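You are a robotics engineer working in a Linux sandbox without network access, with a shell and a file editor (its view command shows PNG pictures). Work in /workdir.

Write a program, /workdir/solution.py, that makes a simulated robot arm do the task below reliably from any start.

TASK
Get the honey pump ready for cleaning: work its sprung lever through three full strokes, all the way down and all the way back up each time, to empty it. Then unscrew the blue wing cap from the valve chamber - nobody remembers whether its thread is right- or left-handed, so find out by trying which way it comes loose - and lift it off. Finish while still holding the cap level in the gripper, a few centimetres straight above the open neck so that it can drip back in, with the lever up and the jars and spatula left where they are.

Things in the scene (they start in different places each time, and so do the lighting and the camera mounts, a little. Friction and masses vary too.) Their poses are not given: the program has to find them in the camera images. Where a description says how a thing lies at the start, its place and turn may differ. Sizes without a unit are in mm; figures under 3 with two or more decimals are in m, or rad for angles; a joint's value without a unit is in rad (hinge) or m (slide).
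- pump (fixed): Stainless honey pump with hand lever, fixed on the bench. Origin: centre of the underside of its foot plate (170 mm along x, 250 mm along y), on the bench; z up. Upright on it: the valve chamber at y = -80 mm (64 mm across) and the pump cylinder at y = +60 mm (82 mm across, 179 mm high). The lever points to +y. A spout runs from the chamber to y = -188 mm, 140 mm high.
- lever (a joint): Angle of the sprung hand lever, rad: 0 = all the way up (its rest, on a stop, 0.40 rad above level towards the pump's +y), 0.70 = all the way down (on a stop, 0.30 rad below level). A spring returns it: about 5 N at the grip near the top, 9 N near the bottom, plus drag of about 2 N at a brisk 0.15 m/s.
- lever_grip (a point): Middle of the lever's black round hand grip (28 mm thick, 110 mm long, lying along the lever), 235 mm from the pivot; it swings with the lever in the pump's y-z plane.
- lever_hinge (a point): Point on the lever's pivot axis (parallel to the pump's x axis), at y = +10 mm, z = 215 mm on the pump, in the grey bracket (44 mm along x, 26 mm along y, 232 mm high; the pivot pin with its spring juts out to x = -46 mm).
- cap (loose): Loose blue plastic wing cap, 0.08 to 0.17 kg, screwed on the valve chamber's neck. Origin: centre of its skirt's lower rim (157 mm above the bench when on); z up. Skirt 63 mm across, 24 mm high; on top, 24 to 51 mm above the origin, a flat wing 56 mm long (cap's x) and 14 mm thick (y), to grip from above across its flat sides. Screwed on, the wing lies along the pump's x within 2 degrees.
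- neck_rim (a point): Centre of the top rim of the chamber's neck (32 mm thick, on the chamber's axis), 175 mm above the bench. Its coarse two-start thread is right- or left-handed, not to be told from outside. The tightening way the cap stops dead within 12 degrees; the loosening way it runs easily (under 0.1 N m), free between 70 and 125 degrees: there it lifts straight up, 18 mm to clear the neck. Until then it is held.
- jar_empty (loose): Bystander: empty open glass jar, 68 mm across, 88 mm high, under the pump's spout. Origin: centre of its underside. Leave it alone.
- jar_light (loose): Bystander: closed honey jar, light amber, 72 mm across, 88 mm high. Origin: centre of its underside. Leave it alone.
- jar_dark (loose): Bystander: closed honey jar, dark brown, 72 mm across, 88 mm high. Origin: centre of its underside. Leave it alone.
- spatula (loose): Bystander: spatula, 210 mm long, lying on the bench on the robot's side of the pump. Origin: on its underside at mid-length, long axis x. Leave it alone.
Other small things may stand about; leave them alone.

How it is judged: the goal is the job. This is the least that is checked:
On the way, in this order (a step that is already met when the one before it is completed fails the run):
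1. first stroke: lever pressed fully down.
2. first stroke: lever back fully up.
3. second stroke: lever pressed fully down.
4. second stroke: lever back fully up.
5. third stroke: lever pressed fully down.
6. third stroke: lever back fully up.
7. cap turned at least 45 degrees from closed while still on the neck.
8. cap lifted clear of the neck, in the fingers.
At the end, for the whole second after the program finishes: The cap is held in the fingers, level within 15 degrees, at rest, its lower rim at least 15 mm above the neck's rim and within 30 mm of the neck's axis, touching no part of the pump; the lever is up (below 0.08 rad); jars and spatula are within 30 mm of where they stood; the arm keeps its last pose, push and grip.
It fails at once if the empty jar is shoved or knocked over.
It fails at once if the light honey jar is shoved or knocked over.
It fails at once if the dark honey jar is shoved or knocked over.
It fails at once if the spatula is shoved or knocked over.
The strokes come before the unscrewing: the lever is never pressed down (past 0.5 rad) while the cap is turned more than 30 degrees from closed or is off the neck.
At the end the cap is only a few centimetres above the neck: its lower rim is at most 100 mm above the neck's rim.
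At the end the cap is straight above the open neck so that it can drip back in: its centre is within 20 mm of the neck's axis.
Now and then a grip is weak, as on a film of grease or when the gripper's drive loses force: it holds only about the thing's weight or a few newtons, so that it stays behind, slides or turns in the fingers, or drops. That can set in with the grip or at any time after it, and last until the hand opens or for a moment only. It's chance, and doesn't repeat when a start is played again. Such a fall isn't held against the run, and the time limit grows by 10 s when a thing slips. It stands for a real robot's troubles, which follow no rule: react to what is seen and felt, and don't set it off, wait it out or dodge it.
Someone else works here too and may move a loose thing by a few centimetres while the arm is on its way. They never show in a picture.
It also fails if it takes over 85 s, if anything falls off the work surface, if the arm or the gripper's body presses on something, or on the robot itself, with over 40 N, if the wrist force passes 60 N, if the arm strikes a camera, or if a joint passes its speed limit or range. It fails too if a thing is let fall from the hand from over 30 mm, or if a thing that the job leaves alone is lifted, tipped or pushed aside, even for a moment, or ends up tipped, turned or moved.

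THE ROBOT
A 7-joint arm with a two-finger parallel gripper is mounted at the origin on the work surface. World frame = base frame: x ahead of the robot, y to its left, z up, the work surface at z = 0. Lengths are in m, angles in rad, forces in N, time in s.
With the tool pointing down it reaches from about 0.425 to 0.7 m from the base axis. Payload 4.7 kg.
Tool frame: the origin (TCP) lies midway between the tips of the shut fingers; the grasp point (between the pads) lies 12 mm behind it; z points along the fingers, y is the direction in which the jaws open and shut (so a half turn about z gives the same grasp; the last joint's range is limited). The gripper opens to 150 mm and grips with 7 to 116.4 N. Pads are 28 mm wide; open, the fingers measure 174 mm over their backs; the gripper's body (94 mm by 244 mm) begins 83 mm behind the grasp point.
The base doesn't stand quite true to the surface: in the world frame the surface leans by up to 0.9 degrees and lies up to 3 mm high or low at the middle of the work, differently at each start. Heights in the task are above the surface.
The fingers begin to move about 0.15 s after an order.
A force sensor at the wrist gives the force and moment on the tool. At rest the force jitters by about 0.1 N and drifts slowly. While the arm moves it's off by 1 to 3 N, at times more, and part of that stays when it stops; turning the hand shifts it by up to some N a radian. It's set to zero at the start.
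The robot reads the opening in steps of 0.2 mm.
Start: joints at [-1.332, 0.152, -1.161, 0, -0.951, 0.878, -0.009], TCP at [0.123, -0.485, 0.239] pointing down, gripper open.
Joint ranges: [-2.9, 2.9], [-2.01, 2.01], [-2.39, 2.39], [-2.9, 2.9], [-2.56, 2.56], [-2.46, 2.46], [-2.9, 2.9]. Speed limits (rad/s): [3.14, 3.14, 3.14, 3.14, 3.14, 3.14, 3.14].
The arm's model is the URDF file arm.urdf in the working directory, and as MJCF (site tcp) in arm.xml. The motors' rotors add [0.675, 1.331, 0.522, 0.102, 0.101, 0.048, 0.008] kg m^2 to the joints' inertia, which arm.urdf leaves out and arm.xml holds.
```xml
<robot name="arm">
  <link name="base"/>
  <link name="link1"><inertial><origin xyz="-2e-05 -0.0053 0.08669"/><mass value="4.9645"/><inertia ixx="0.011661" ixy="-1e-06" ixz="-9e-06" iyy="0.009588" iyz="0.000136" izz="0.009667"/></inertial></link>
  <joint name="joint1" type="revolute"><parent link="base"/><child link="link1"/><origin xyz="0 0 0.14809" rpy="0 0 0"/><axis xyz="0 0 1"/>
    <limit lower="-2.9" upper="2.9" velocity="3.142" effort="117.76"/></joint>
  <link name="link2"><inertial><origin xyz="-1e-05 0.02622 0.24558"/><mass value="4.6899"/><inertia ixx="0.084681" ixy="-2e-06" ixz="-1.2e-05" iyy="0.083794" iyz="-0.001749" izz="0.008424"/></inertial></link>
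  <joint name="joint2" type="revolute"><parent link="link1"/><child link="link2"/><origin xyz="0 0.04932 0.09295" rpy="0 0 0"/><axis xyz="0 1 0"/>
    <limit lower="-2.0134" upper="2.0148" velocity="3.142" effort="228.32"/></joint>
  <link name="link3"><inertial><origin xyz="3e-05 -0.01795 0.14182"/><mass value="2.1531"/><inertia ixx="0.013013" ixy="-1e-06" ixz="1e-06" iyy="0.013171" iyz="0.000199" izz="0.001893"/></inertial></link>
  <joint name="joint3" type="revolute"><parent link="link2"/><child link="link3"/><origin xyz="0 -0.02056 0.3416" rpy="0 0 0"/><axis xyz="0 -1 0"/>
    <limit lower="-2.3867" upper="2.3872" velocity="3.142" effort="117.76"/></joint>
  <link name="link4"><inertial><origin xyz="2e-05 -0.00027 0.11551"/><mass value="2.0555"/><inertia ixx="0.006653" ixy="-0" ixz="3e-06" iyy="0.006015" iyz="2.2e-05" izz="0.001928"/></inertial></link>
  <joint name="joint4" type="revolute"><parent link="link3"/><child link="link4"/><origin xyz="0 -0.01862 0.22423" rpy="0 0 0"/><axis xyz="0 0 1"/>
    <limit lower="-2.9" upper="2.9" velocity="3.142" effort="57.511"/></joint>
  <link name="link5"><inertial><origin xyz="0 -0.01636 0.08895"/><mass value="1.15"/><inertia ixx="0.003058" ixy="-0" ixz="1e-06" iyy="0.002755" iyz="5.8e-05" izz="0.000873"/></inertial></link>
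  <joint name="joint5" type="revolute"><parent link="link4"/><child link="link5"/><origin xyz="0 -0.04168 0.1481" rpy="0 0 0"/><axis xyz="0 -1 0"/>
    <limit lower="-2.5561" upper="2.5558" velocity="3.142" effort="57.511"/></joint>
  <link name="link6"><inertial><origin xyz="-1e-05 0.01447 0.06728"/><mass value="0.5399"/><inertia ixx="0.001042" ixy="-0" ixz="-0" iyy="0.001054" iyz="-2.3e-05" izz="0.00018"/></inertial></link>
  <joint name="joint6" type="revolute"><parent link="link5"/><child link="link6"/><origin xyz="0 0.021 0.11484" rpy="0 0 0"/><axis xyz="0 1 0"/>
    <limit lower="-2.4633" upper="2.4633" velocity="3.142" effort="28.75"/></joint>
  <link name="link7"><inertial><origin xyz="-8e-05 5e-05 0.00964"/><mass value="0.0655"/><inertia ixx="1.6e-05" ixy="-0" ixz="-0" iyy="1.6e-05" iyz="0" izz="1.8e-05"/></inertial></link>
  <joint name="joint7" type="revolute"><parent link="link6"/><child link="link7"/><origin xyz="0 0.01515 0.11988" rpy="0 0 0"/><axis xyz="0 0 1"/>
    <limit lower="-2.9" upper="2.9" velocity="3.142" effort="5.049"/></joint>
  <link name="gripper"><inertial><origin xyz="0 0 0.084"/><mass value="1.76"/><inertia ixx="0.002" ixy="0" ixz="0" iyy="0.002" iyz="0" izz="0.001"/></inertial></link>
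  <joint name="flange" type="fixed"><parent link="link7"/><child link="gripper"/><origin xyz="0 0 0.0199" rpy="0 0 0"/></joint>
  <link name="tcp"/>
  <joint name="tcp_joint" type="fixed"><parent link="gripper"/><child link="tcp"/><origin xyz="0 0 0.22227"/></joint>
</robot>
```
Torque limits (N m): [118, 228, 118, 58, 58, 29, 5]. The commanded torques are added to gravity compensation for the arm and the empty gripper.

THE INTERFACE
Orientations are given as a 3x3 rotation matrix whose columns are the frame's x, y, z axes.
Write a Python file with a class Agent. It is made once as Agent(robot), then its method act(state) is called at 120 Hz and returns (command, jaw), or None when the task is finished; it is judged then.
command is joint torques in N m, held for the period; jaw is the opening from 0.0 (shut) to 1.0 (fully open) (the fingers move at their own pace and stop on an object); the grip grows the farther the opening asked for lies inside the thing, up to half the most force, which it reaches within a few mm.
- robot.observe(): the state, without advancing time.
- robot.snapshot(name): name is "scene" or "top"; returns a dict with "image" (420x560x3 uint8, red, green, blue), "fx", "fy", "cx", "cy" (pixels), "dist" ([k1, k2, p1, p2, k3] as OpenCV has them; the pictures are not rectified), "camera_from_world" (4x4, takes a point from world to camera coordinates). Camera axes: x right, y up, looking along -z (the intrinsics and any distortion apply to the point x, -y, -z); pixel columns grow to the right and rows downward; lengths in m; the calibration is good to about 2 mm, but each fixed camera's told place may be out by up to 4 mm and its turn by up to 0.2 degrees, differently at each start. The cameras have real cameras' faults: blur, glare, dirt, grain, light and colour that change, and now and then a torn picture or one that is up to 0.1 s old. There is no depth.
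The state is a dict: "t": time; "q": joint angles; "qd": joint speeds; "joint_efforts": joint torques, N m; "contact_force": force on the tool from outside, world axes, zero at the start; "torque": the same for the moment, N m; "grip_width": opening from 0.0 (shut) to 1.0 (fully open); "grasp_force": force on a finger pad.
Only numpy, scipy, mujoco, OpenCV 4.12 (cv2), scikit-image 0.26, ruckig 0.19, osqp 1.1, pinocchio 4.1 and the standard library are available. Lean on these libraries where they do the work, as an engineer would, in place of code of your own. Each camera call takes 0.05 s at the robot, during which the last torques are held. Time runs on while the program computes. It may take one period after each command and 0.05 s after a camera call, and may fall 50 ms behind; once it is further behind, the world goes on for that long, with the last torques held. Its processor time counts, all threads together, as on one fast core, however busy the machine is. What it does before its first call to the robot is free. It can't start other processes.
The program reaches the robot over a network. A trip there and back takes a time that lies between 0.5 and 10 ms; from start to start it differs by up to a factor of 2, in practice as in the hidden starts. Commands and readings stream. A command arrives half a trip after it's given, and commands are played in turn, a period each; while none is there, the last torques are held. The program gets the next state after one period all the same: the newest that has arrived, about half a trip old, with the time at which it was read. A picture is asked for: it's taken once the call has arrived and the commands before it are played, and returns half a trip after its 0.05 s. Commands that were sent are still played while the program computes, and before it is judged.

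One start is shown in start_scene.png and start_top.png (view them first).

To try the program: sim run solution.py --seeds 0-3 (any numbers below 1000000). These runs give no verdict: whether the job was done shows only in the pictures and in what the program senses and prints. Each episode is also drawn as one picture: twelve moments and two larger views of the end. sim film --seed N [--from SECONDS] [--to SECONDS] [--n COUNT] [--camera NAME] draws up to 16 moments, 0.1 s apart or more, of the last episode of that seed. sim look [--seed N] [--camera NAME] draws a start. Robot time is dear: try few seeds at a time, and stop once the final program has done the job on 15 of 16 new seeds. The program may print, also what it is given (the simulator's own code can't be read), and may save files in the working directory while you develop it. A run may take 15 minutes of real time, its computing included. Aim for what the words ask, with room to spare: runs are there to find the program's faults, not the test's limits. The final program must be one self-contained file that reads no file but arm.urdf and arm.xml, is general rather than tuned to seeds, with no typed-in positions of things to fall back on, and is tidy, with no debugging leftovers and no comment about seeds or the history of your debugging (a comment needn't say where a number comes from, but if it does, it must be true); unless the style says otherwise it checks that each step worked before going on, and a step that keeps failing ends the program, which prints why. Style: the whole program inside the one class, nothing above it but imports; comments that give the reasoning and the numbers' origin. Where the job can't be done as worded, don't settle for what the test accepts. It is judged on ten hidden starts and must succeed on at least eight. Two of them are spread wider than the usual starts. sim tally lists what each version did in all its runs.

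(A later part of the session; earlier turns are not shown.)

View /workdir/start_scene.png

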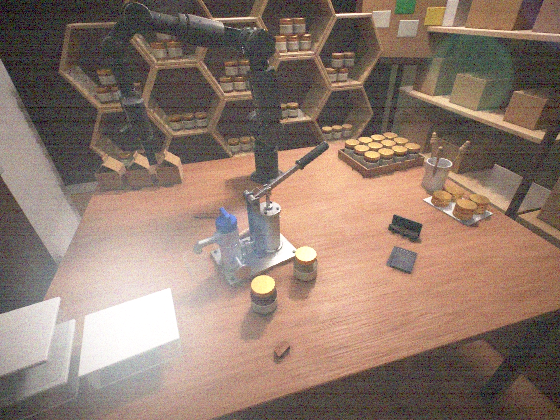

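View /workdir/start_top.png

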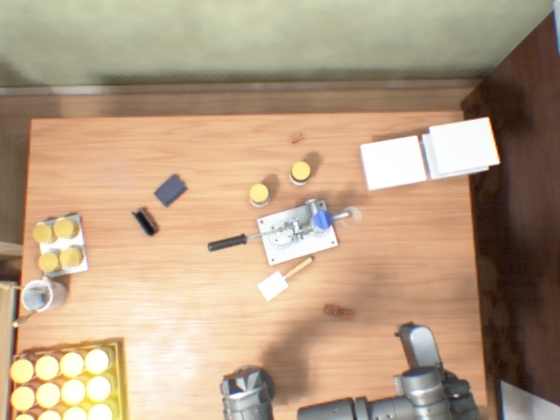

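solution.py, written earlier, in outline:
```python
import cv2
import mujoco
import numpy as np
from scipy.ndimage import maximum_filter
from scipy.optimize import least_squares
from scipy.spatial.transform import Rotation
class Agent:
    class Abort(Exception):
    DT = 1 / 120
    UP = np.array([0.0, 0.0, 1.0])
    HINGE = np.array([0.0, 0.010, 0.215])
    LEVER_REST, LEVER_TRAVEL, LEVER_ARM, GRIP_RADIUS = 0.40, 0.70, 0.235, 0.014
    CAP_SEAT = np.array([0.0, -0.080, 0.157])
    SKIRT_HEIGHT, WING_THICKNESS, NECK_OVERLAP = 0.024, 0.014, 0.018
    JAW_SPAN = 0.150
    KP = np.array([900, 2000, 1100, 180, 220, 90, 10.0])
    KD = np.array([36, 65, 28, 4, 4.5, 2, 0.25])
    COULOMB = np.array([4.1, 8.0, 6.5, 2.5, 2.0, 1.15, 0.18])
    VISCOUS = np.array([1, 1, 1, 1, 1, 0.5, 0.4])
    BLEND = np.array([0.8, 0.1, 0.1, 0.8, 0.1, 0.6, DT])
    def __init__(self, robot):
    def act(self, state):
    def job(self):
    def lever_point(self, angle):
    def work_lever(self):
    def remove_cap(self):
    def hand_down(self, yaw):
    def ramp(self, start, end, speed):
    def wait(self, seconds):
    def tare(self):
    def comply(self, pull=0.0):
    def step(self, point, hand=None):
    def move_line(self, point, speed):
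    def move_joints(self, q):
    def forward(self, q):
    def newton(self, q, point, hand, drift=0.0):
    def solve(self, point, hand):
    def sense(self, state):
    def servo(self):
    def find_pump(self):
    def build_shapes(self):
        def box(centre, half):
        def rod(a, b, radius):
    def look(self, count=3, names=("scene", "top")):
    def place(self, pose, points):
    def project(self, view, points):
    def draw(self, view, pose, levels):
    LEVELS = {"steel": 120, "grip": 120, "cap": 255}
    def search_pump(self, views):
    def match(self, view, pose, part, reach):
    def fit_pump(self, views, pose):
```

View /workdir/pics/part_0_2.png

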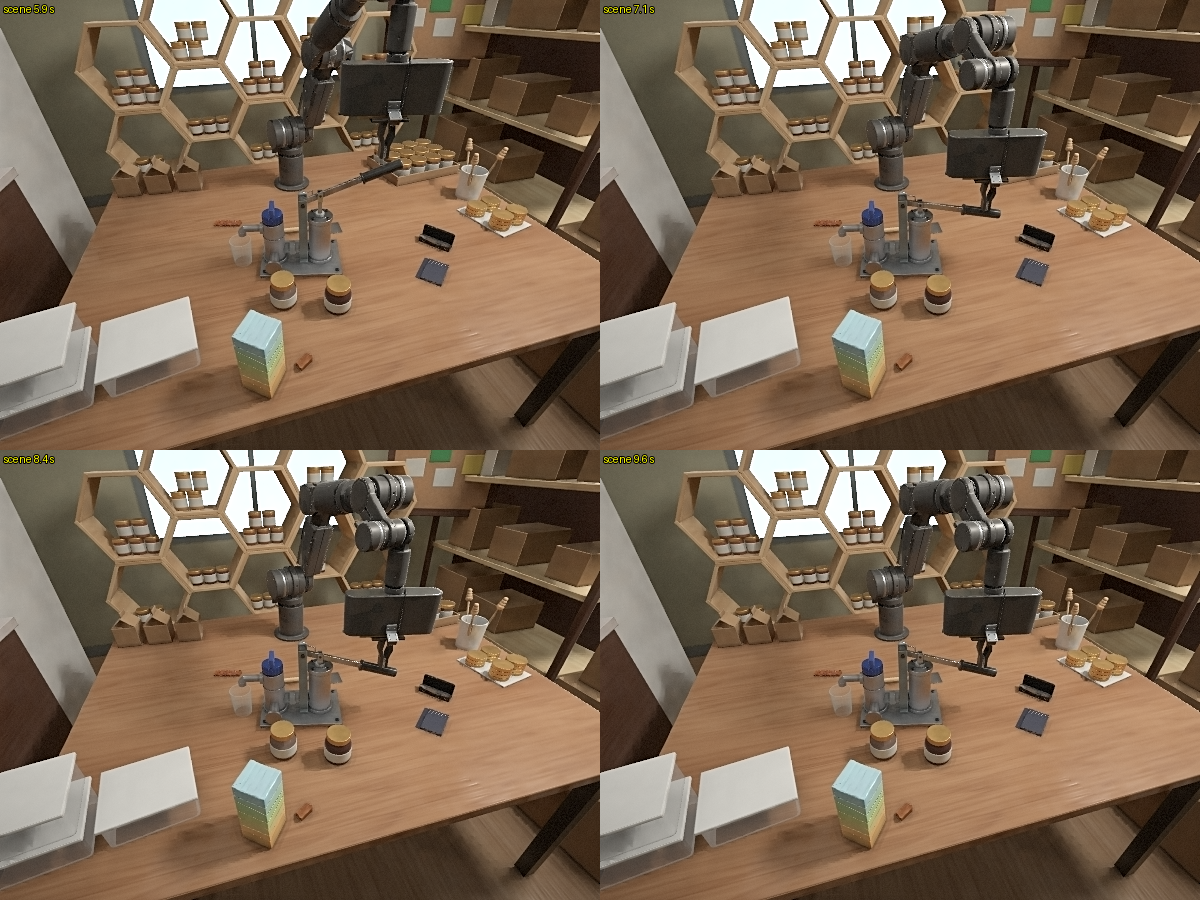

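```bash
cd /workdir; cat > dev/axis.py <<'E'
import pickle,numpy as np,sys
sys.path.insert(0,'.'); from solution import Agent
np.set_printoptions(precision=2,suppress=True)
A=Agent(None); D=pickle.load(open(f'dev/L{sys.argv[1]}.pkl','rb')); seat=A.place(D['pump'],A.CAP_SEAT)
L=[l for l in D['log'] if l['t']>29.3 and l['t']<35]
rows=[]
for l in L:
    p,R=A.forward(l['q']); yaw=np.arctan2(-R[0,1],R[1,1])-D['pump'][5]; p=p-.012*R[:,2]; rows.append((yaw,*R[:2,1],*(p-seat)[:2]*1e3,*R[:2,0],*l['F']))
r=np.array(rows); m=abs(r[:,0])<1.13
c=np.linalg.lstsq(r[m,1:3],(r[m,1:3]*r[m,3:5]).sum(1),rcond=None)[0]; print(c)
for x in r[::20]: print(round(np.degrees(x[0])),x[3:5],round(x[1:3]@(x[3:5]-c),2),round(x[5:7]@(x[3:5]-c),2),x[7:])
E
python dev/axis.py 2
```

```text
[-2.4  -0.26]
0 [ 0.48 -0.32] 0.62 -2.82 [-1.04 -0.96 -1.8 ]
0 [ 0.47 -0.32] 0.62 -2.81 [-0.42 -0.93 -1.54]
0 [ 0.47 -0.32] 0.62 -2.8 [-0.48 -0.95 -1.56]
0 [ 0.46 -0.32] 0.61 -2.79 [-0.47 -0.93 -1.56]
1 [ 0.46 -0.28] 0.61 -2.79 [-0.7  -1.1  -1.42]
5 [ 0.97 -0.92] -0.14 -3.43 [-0.52 -1.46 -1.43]
9 [ 1.12 -1.23] -0.65 -3.59 [ 0.    0.61 -1.3 ]
9 [ 1.14 -1.22] -0.64 -3.62 [-0.11  0.62 -1.23]
8 [ 1.13 -1.23] -0.64 -3.61 [-0.23  0.41 -1.26]
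8 [ 1.14 -1.27] -0.63 -3.62 [-0.15 -0.04 -1.33]
6 [ 1.07 -1.41] -0.66 -3.59 [-0.49 -0.92 -1.34]
2 [ 0.52 -0.77] 0.11 -2.96 [-0.37 -0.33 -1.71]
-3 [ 0.37 -0.65] 0.44 -2.76 [-0.13 -1.45 -1.46]
-11 [ 0.37 -1.37] 0.14 -2.98 [ 0.03 -1.33 -1.43]
-19 [ 0.36 -1.79] 0.2 -3.15 [-0.06 -1.93 -1.38]
-28 [-0.34 -2.02] 0.06 -2.71 [-0.19 -2.13 -1.4 ]
-38 [-0.92 -2.76] -0.39 -2.88 [-0.38 -1.21 -2.01]
-48 [-1.21 -3.31] -0.37 -3.25 [-0.49 -1.69 -1.66]
-59 [-1.63 -3.37] -0.18 -3.2 [-0.11 -1.54 -1.25]
-70 [-2.21 -4.57] -0.29 -4.3 [-1.6  -2.63 -1.4 ]
-80 [-2.89 -4.58] -0.18 -4.34 [-3.49 -2.68 -0.6 ]
-90 [-3.4  -4.75] 0.1 -4.59 [-3.68 -2.56  0.46]
-99 [-3.09 -2.9 ] 0.4 -2.7 [-4.42 -1.79 -0.9 ]
-107 [-3.1 -2.4] 0.51 -2.19 [-4.68 -1.59 -0.7 ]
-114 [-2.82 -2.3 ] 0.93 -1.86 [-3.45 -1.01 -1.56]
-120 [-2.66 -1.96] 0.98 -1.4 [-3.2  -0.98 -1.11]
-124 [-2.41 -1.48] 0.9 -0.82 [-3.65 -0.75 -1.58]
-127 [-1.96 -0.95] 0.82 -0.1 [-2.7  -1.5  -1.44]
-129 [-1.93 -1.  ] 0.87 -0.07 [-2.33 -2.14 -1.64]
-130 [-2.13 -0.61] 0.44 0.01 [-1.08 -1.51 -1.66]
-130 [-2.01 -0.14] 0.14 0.39 [-1.51 -1.82 -1.7 ]
-130 [-2.12 -0.11] 0.05 0.32 [-1.06 -2.16 -0.43]
-130 [-2.03 -0.15] 0.13 0.37 [-1.77 -1.82 -0.18]
-130 [-2.03 -0.15] 0.13 0.37 [-1.76 -1.89 -0.15]
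-130 [-2.05 -0.14] 0.12 0.36 [-1.45 -2.05  1.96]
```

```bash
cd /workdir; cat > solution.py <<'E'
import cv2
import mujoco
import numpy as np
from scipy.ndimage import maximum_filter
from scipy.optimize import least_squares
from scipy.spatial.transform import Rotation


class Agent:
    """Pumps the lever three times, unscrews the wing cap and holds it above the neck.

    The job is one generator that yields once a control period. It moves a joint-space goal,
    which `servo` follows. The pump is found by fitting its outline to both cameras; the last
    millimetres, the lever's stops and the thread's hand are found by touch.
    A pose is (x, y, z, roll, pitch, yaw) in the world.
    """

    class Retry(Exception):
        """A step's check failed; it can be tried again."""

    class Abort(Exception):
        """The job can't go on."""

    DT = 1 / 120
    UP = np.array([0.0, 0.0, 1.0])

    # From the task description; points are in the pump's frame.
    HINGE = np.array([0.0, 0.010, 0.215])
    LEVER_SLOPE, LEVER_TRAVEL, LEVER_ARM, GRIP_RADIUS = 0.40, 0.70, 0.235, 0.014
    CAP_SEAT = np.array([0.0, -0.080, 0.157])
    SKIRT_HEIGHT, WING_HEIGHT, WING_THICKNESS = 0.024, 0.027, 0.014
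    JAW_SPAN, PAD_DEPTH = 0.150, 0.012

    # Lever angle at which the fingertips are 19 mm clear of the resting grip.
    CLEAR = -0.08
    # The cap is free by 125 degrees; 7 more cover the doubt about where "closed" is.
    FREE_TURN = np.radians(132)
    # The cap is certainly still on its thread below 70 degrees.
    THREADED_TURN = np.radians(63)
    # 18 mm to clear the neck and 37 mm above it: 15 mm remain even if the wing has slid
    # almost out of the pads.
    LIFT = 0.055
    # The last joint's range is 2.9 rad.
    WRIST_LIMIT = 2.8

    # The damping is what the bare rotors stand with two periods of delay, in a model of the arm.
    KP = np.array([900, 2000, 1100, 180, 220, 90, 10.0])
    KD = np.array([36, 65, 28, 4, 4.5, 2, 0.25])
    # Joint friction, rounded from sweeps in free air: a constant, a share of the load, and drag.
    COULOMB = np.array([4.1, 8.0, 6.5, 2.5, 2.0, 1.15, 0.18])
    LOAD_FRICTION = 0.14
    VISCOUS = np.array([1, 1, 1, 1, 1, 0.5, 0.4])
    # The joints have about 10 mrad of backlash: q is read at the link, qd at the motor. The servo
    # uses integrated qd, drawn to q within these times; slowly for joints 1, 4 and 6, which gravity
    # doesn't hold to one flank, so that they don't hunt.
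    BLEND_TIME = np.array([0.8, 0.1, 0.1, 0.8, 0.1, 0.6, DT])

    # In blueness the wood is lowest, steel and black lie midway, and the cap is highest.
    BLUENESS = {"steel": 120, "grip": 120, "cap": 255}
    # Parts in plain view correlate with their drawing by 0.7 to 0.95.
    SEEN = 0.55

    def __init__(self, robot):
        cv2.setNumThreads(1)
        self.robot = robot
        self.model = mujoco.MjModel.from_xml_path("arm.xml")
        self.data = mujoco.MjData(self.model)
        self.shapes = self.build_shapes()
        self.state = None
        self.jaw = 1.0
        self.parked = False
        self.strokes = 0
        self.turned = 0.0  # the cap's angle from closed, anticlockwise from above
        self.way = 0  # sign of the loosening turn, once it is known
        self.wing_planes = []  # (normal, point) of the gripped wing while the thread guided it
        self.script = self.job()

    def act(self, state):
        self.sense(state)
        try:
            next(self.script)
        except StopIteration:
            return None
        except self.Abort as why:
            self.say(f"giving up: {why}")
            return None
        return self.servo(), self.jaw

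    def say(self, text):
        print(f"{self.state['t']:5.1f} s  {text}")

    # ---------------------------------------------------------------- the job

    def job(self):
        yield from self.persist("finding the pump", 4, self.find_pump, lambda: self.wait(0.5))
        # The start pose, raised above the lever's tip (0.34 m), is out of both cameras' way.
        yield from self.move_line(np.r_[self.goal[:2], 0.37], 0.15)
        self.q_aside = self.q_goal.copy()
        yield from self.persist("pumping", 3, self.work_lever, self.find_pump_again)
        self.axis = self.place(self.pump, self.CAP_SEAT)
        self.cap_origin = self.axis.copy()
        yield from self.persist("taking the cap off", 5, self.remove_cap, self.let_go_of_cap)
        self.say("done: the cap is held above the neck")

    def persist(self, name, tries, step, recover):
        for attempt in range(tries):
            try:
                if attempt:
                    yield from recover()
                yield from step()
                return
            except self.Retry as why:
                self.say(f"{name}: {why}")
        raise self.Abort(f"{name} failed {tries} times")

    # ---------------------------------------------------------------- the lever

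    def on_lever(self, angle, height=0.0):
        """Pump-frame point `height` above the middle of the grip, square to the lever."""
        c, s = np.cos(self.LEVER_SLOPE - angle), np.sin(self.LEVER_SLOPE - angle)
        return self.HINGE + self.LEVER_ARM * np.array([0, c, s]) + height * np.array([0, -s, c])

    def press_point(self, angle):
        return self.place(self.pump, self.on_lever(angle, self.GRIP_RADIUS))

    def work_lever(self):
        """The spring brings the lever back, so the shut fingertips need only push on its grip.

        Their width lies across the grip, which forgives about 10 mm of error sideways.
        """
        self.jaw = 0.0
        above = self.press_point(self.CLEAR) + 0.02 * self.UP
        # The raised grip can be too far for a plumb hand; leaning the fingers outward adds reach.
        tangent = np.cross(above, self.UP) / np.hypot(*above[:2])
        plumb = self.hand_down(self.pump[5])
        poses = (self.solve(above, Rotation.from_rotvec(lean * tangent).as_matrix() @ plumb, bend=0.45)
                 for lean in np.arange(0, 0.5, 0.05))
        yield from self.move_joints(self.first_reachable(poses, "lever"))
        yield from self.move_line(self.press_point(self.CLEAR), 0.04)
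        yield from self.tare()
        angle = self.CLEAR
        while self.strokes < 3:
            bottom = yield from self.press_lever(angle)
            angle = yield from self.release_lever(bottom)
            self.strokes += 1
            self.say(f"stroke {self.strokes}: bottom stop felt at {bottom:.3f} rad, lever back up")
        yield from self.move_line(above, 0.06)

    def swing_lever(self, angles, limit):
        """Follows the grip's arc until the force passes the limit; returns the angle reached."""
        for angle in angles:
            yield from self.step(self.press_point(angle))
            if self.force[2] > limit:
                break
        return angle

    def press_lever(self, angle):
        """Presses down to the stop; returns the angle at which the fingertips felt it."""
        stop_force = 18  # twice the spring's force at the bottom
        angle = yield from self.swing_lever(self.ramp(angle, self.LEVER_TRAVEL - 0.06, 0.35), stop_force)
        creep = np.arange(angle, self.LEVER_TRAVEL + 0.10, 0.08 * self.DT)
        angle = yield from self.swing_lever(creep, stop_force)
        yield from self.wait(0.2)
        push = self.force[2]
        felt = angle - (self.tcp - self.goal)[2] / self.LEVER_ARM
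        # 0.05 rad is 12 mm at the grip, well over the cameras' error in height.
        if push < 0.7 * stop_force or abs(felt - self.LEVER_TRAVEL) > 0.05:
            yield from self.swing_lever(self.ramp(angle, self.CLEAR, 0.3), np.inf)
            raise self.Retry(f"no bottom stop where expected: {push:.0f} N at {felt:.2f} rad")
        yield from self.swing_lever(self.ramp(angle, felt, 0.1), np.inf)
        return felt

    def release_lever(self, bottom):
        """Lets the lever rise, leaves it, and touches it again to check that it is at the top."""
        angle, probe = bottom, bottom - self.LEVER_TRAVEL + 0.05
        for _ in range(3):
            yield from self.swing_lever(self.ramp(angle, self.CLEAR, 0.4), np.inf)
            yield from self.tare()
            angle = yield from self.swing_lever(self.ramp(self.CLEAR, probe, 0.2), np.inf)
            yield from self.wait(0.15)
            self.say(f"   dbg probe {self.force.round(1)}")
            if self.force[2] > 2:  # the spring gives about 5 N here
                return angle
        yield from self.swing_lever(self.ramp(angle, self.CLEAR, 0.2), np.inf)
        raise self.Retry("the lever wasn't felt at its top stop")

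    # ---------------------------------------------------------------- the cap

    def remove_cap(self):
        yield from self.grip_cap()
        if not self.way:
            yield from self.find_loosening_way()
        # The wing looks the same after a half turn, so a new grip can win back wrist travel.
        if abs(self.wrist_at_free(self.q_goal)) > self.WRIST_LIMIT:
            self.say("gripping again, half a turn round")
            yield from self.open_and_rise()
            yield from self.grip_cap()
        if not (yield from self.turn_cap(self.way * self.FREE_TURN, 0.65)):
            raise self.Retry(f"the cap jammed at {np.degrees(self.turned):.0f} degrees")
        yield from self.lift_cap()

    def wrist_at_free(self, q):
        """The last joint's angle once the cap is free; it counts clockwise from above."""
        return q[6] - (self.way * self.FREE_TURN - self.turned)

    def grip_cap(self):
        skirt_top = self.cap_origin + self.SKIRT_HEIGHT * self.UP
        self.jaw = 0.042 / self.JAW_SPAN  # 14 mm beside the wing, yet over the skirt
        hand = self.hand_down(self.pump[5] + self.turned)
        # Coming in high keeps the fingers well above the lever's bracket.
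        poses = (self.solve(skirt_top + height * self.UP, hand, bend=0.15) for height in (0.10, 0.08, 0.06))
        q = self.first_reachable(poses, "cap")
        # Of the two equal grips, take the one that keeps the wrist farthest from its limits.
        flipped = np.r_[q[:6], q[6] - np.copysign(np.pi, q[6])]
        grips = [g for g in (q, flipped) if max(abs(g[6]), abs(self.wrist_at_free(g))) < self.WRIST_LIMIT]
        yield from self.move_joints(min(grips, key=lambda g: abs(g[6] - self.q_goal[6])))
        yield from self.move_line(skirt_top + (self.WING_HEIGHT + 0.010) * self.UP, 0.08)
        yield from self.tare()
        # Touching down on the skirt gives the depth of the grip.
        yield from self.lower_until_touch(skirt_top[2] - 0.012, 0.022)
        miss = self.tcp[2] - skirt_top[2]
        self.say(f"   dbg touch {miss*1e3:.1f}")
        if abs(miss) > 0.010:
            raise self.Retry(f"the fingertips stopped {miss * 1000:.0f} mm from the top of the skirt")
        yield from self.move_line(np.r_[self.goal[:2], self.tcp[2] + 0.003], 0.02)
        yield from self.tare()
        self.jaw = 0.0
        for _ in self.wait(0.9):
            yield from self.step(self.yielding())
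        self.check_grip()
        self.grip_height = self.tcp[2]

    def check_grip(self):
        """A sound grip reads the wing's thickness and about 55 N. A wing that turns in the
        fingers pries them apart, and one that slides out lets them shut."""
        squeeze = self.state["grasp_force"]
        sound = abs(self.width - self.WING_THICKNESS) < 0.002 and squeeze > 20
        if not sound:
            raise self.Retry(f"the grip failed: {self.width * 1000:.1f} mm, {squeeze:.0f} N")

    def find_loosening_way(self):
        """The tightening way stops within 12 degrees, so 25 degrees of easy turning settle it."""
        for way in (1, -1):
            if (yield from self.turn_cap(way * np.radians(25), 0.35)):
                self.way = way
                self.say(f"the thread is {'right' if way > 0 else 'left'}-handed")
                return
        raise self.Retry("the cap turns neither way")

    def turn_cap(self, target, speed):
        """Turns the cap, giving way to its thread. Returns False if it meets a stop."""
        start, hand = self.turned, self.hand
        offset = self.yaw_of(hand) - start
        for angle in self.ramp(start, target, speed):
            yield from self.step(self.yielding(), self.hand_down(offset + angle))
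            self.check_grip()
            self.turned = angle + self.wrap(self.yaw_of(self.tool) - offset - angle)
            if abs(self.turned) < self.THREADED_TURN and not self.cap_was_free:
                self.wing_planes.append((self.tool[:2, 1], self.grasp_point()[:2]))
            self.cap_was_free |= abs(self.turned) > self.THREADED_TURN
            # Four times the most that an easy turn takes.
            if self.twist * np.sign(start - target) > 0.4:
                yield from self.step(self.goal, self.hand_down(offset + self.turned))
                return False
        return True

    cap_was_free = False

    def grasp_point(self):
        return self.tcp - self.PAD_DEPTH * self.tool[:, 2]

    def lift_cap(self):
        yield from self.centre_cap()
        seated = yield from self.sight_held_cap(0.0)
        yield from self.tare()
        start = self.goal.copy()
        for height in self.ramp(0, self.LIFT, 0.03):
            yield from self.step(start + height * self.UP)
            self.check_grip()
            if self.force[2] < -12:  # the cap weighs under 2 N
                raise self.Retry("the cap is still held on the neck")
        yield from self.wait(0.3)
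        lifted = yield from self.sight_held_cap(self.tcp[2] - self.grip_height)
        self.check_grip()

    def centre_cap(self):
        yield

    def sight_held_cap(self, rise):
        views = yield from self.look(3, ["scene"])
        return None

    def open_and_rise(self):
        self.jaw = 0.042 / self.JAW_SPAN
        yield from self.wait(0.5)
        yield from self.move_line(np.r_[self.goal[:2], self.axis[2] + self.SKIRT_HEIGHT + 0.06], 0.06)

    def let_go_of_cap(self):
        yield from self.open_and_rise()
E
echo
```

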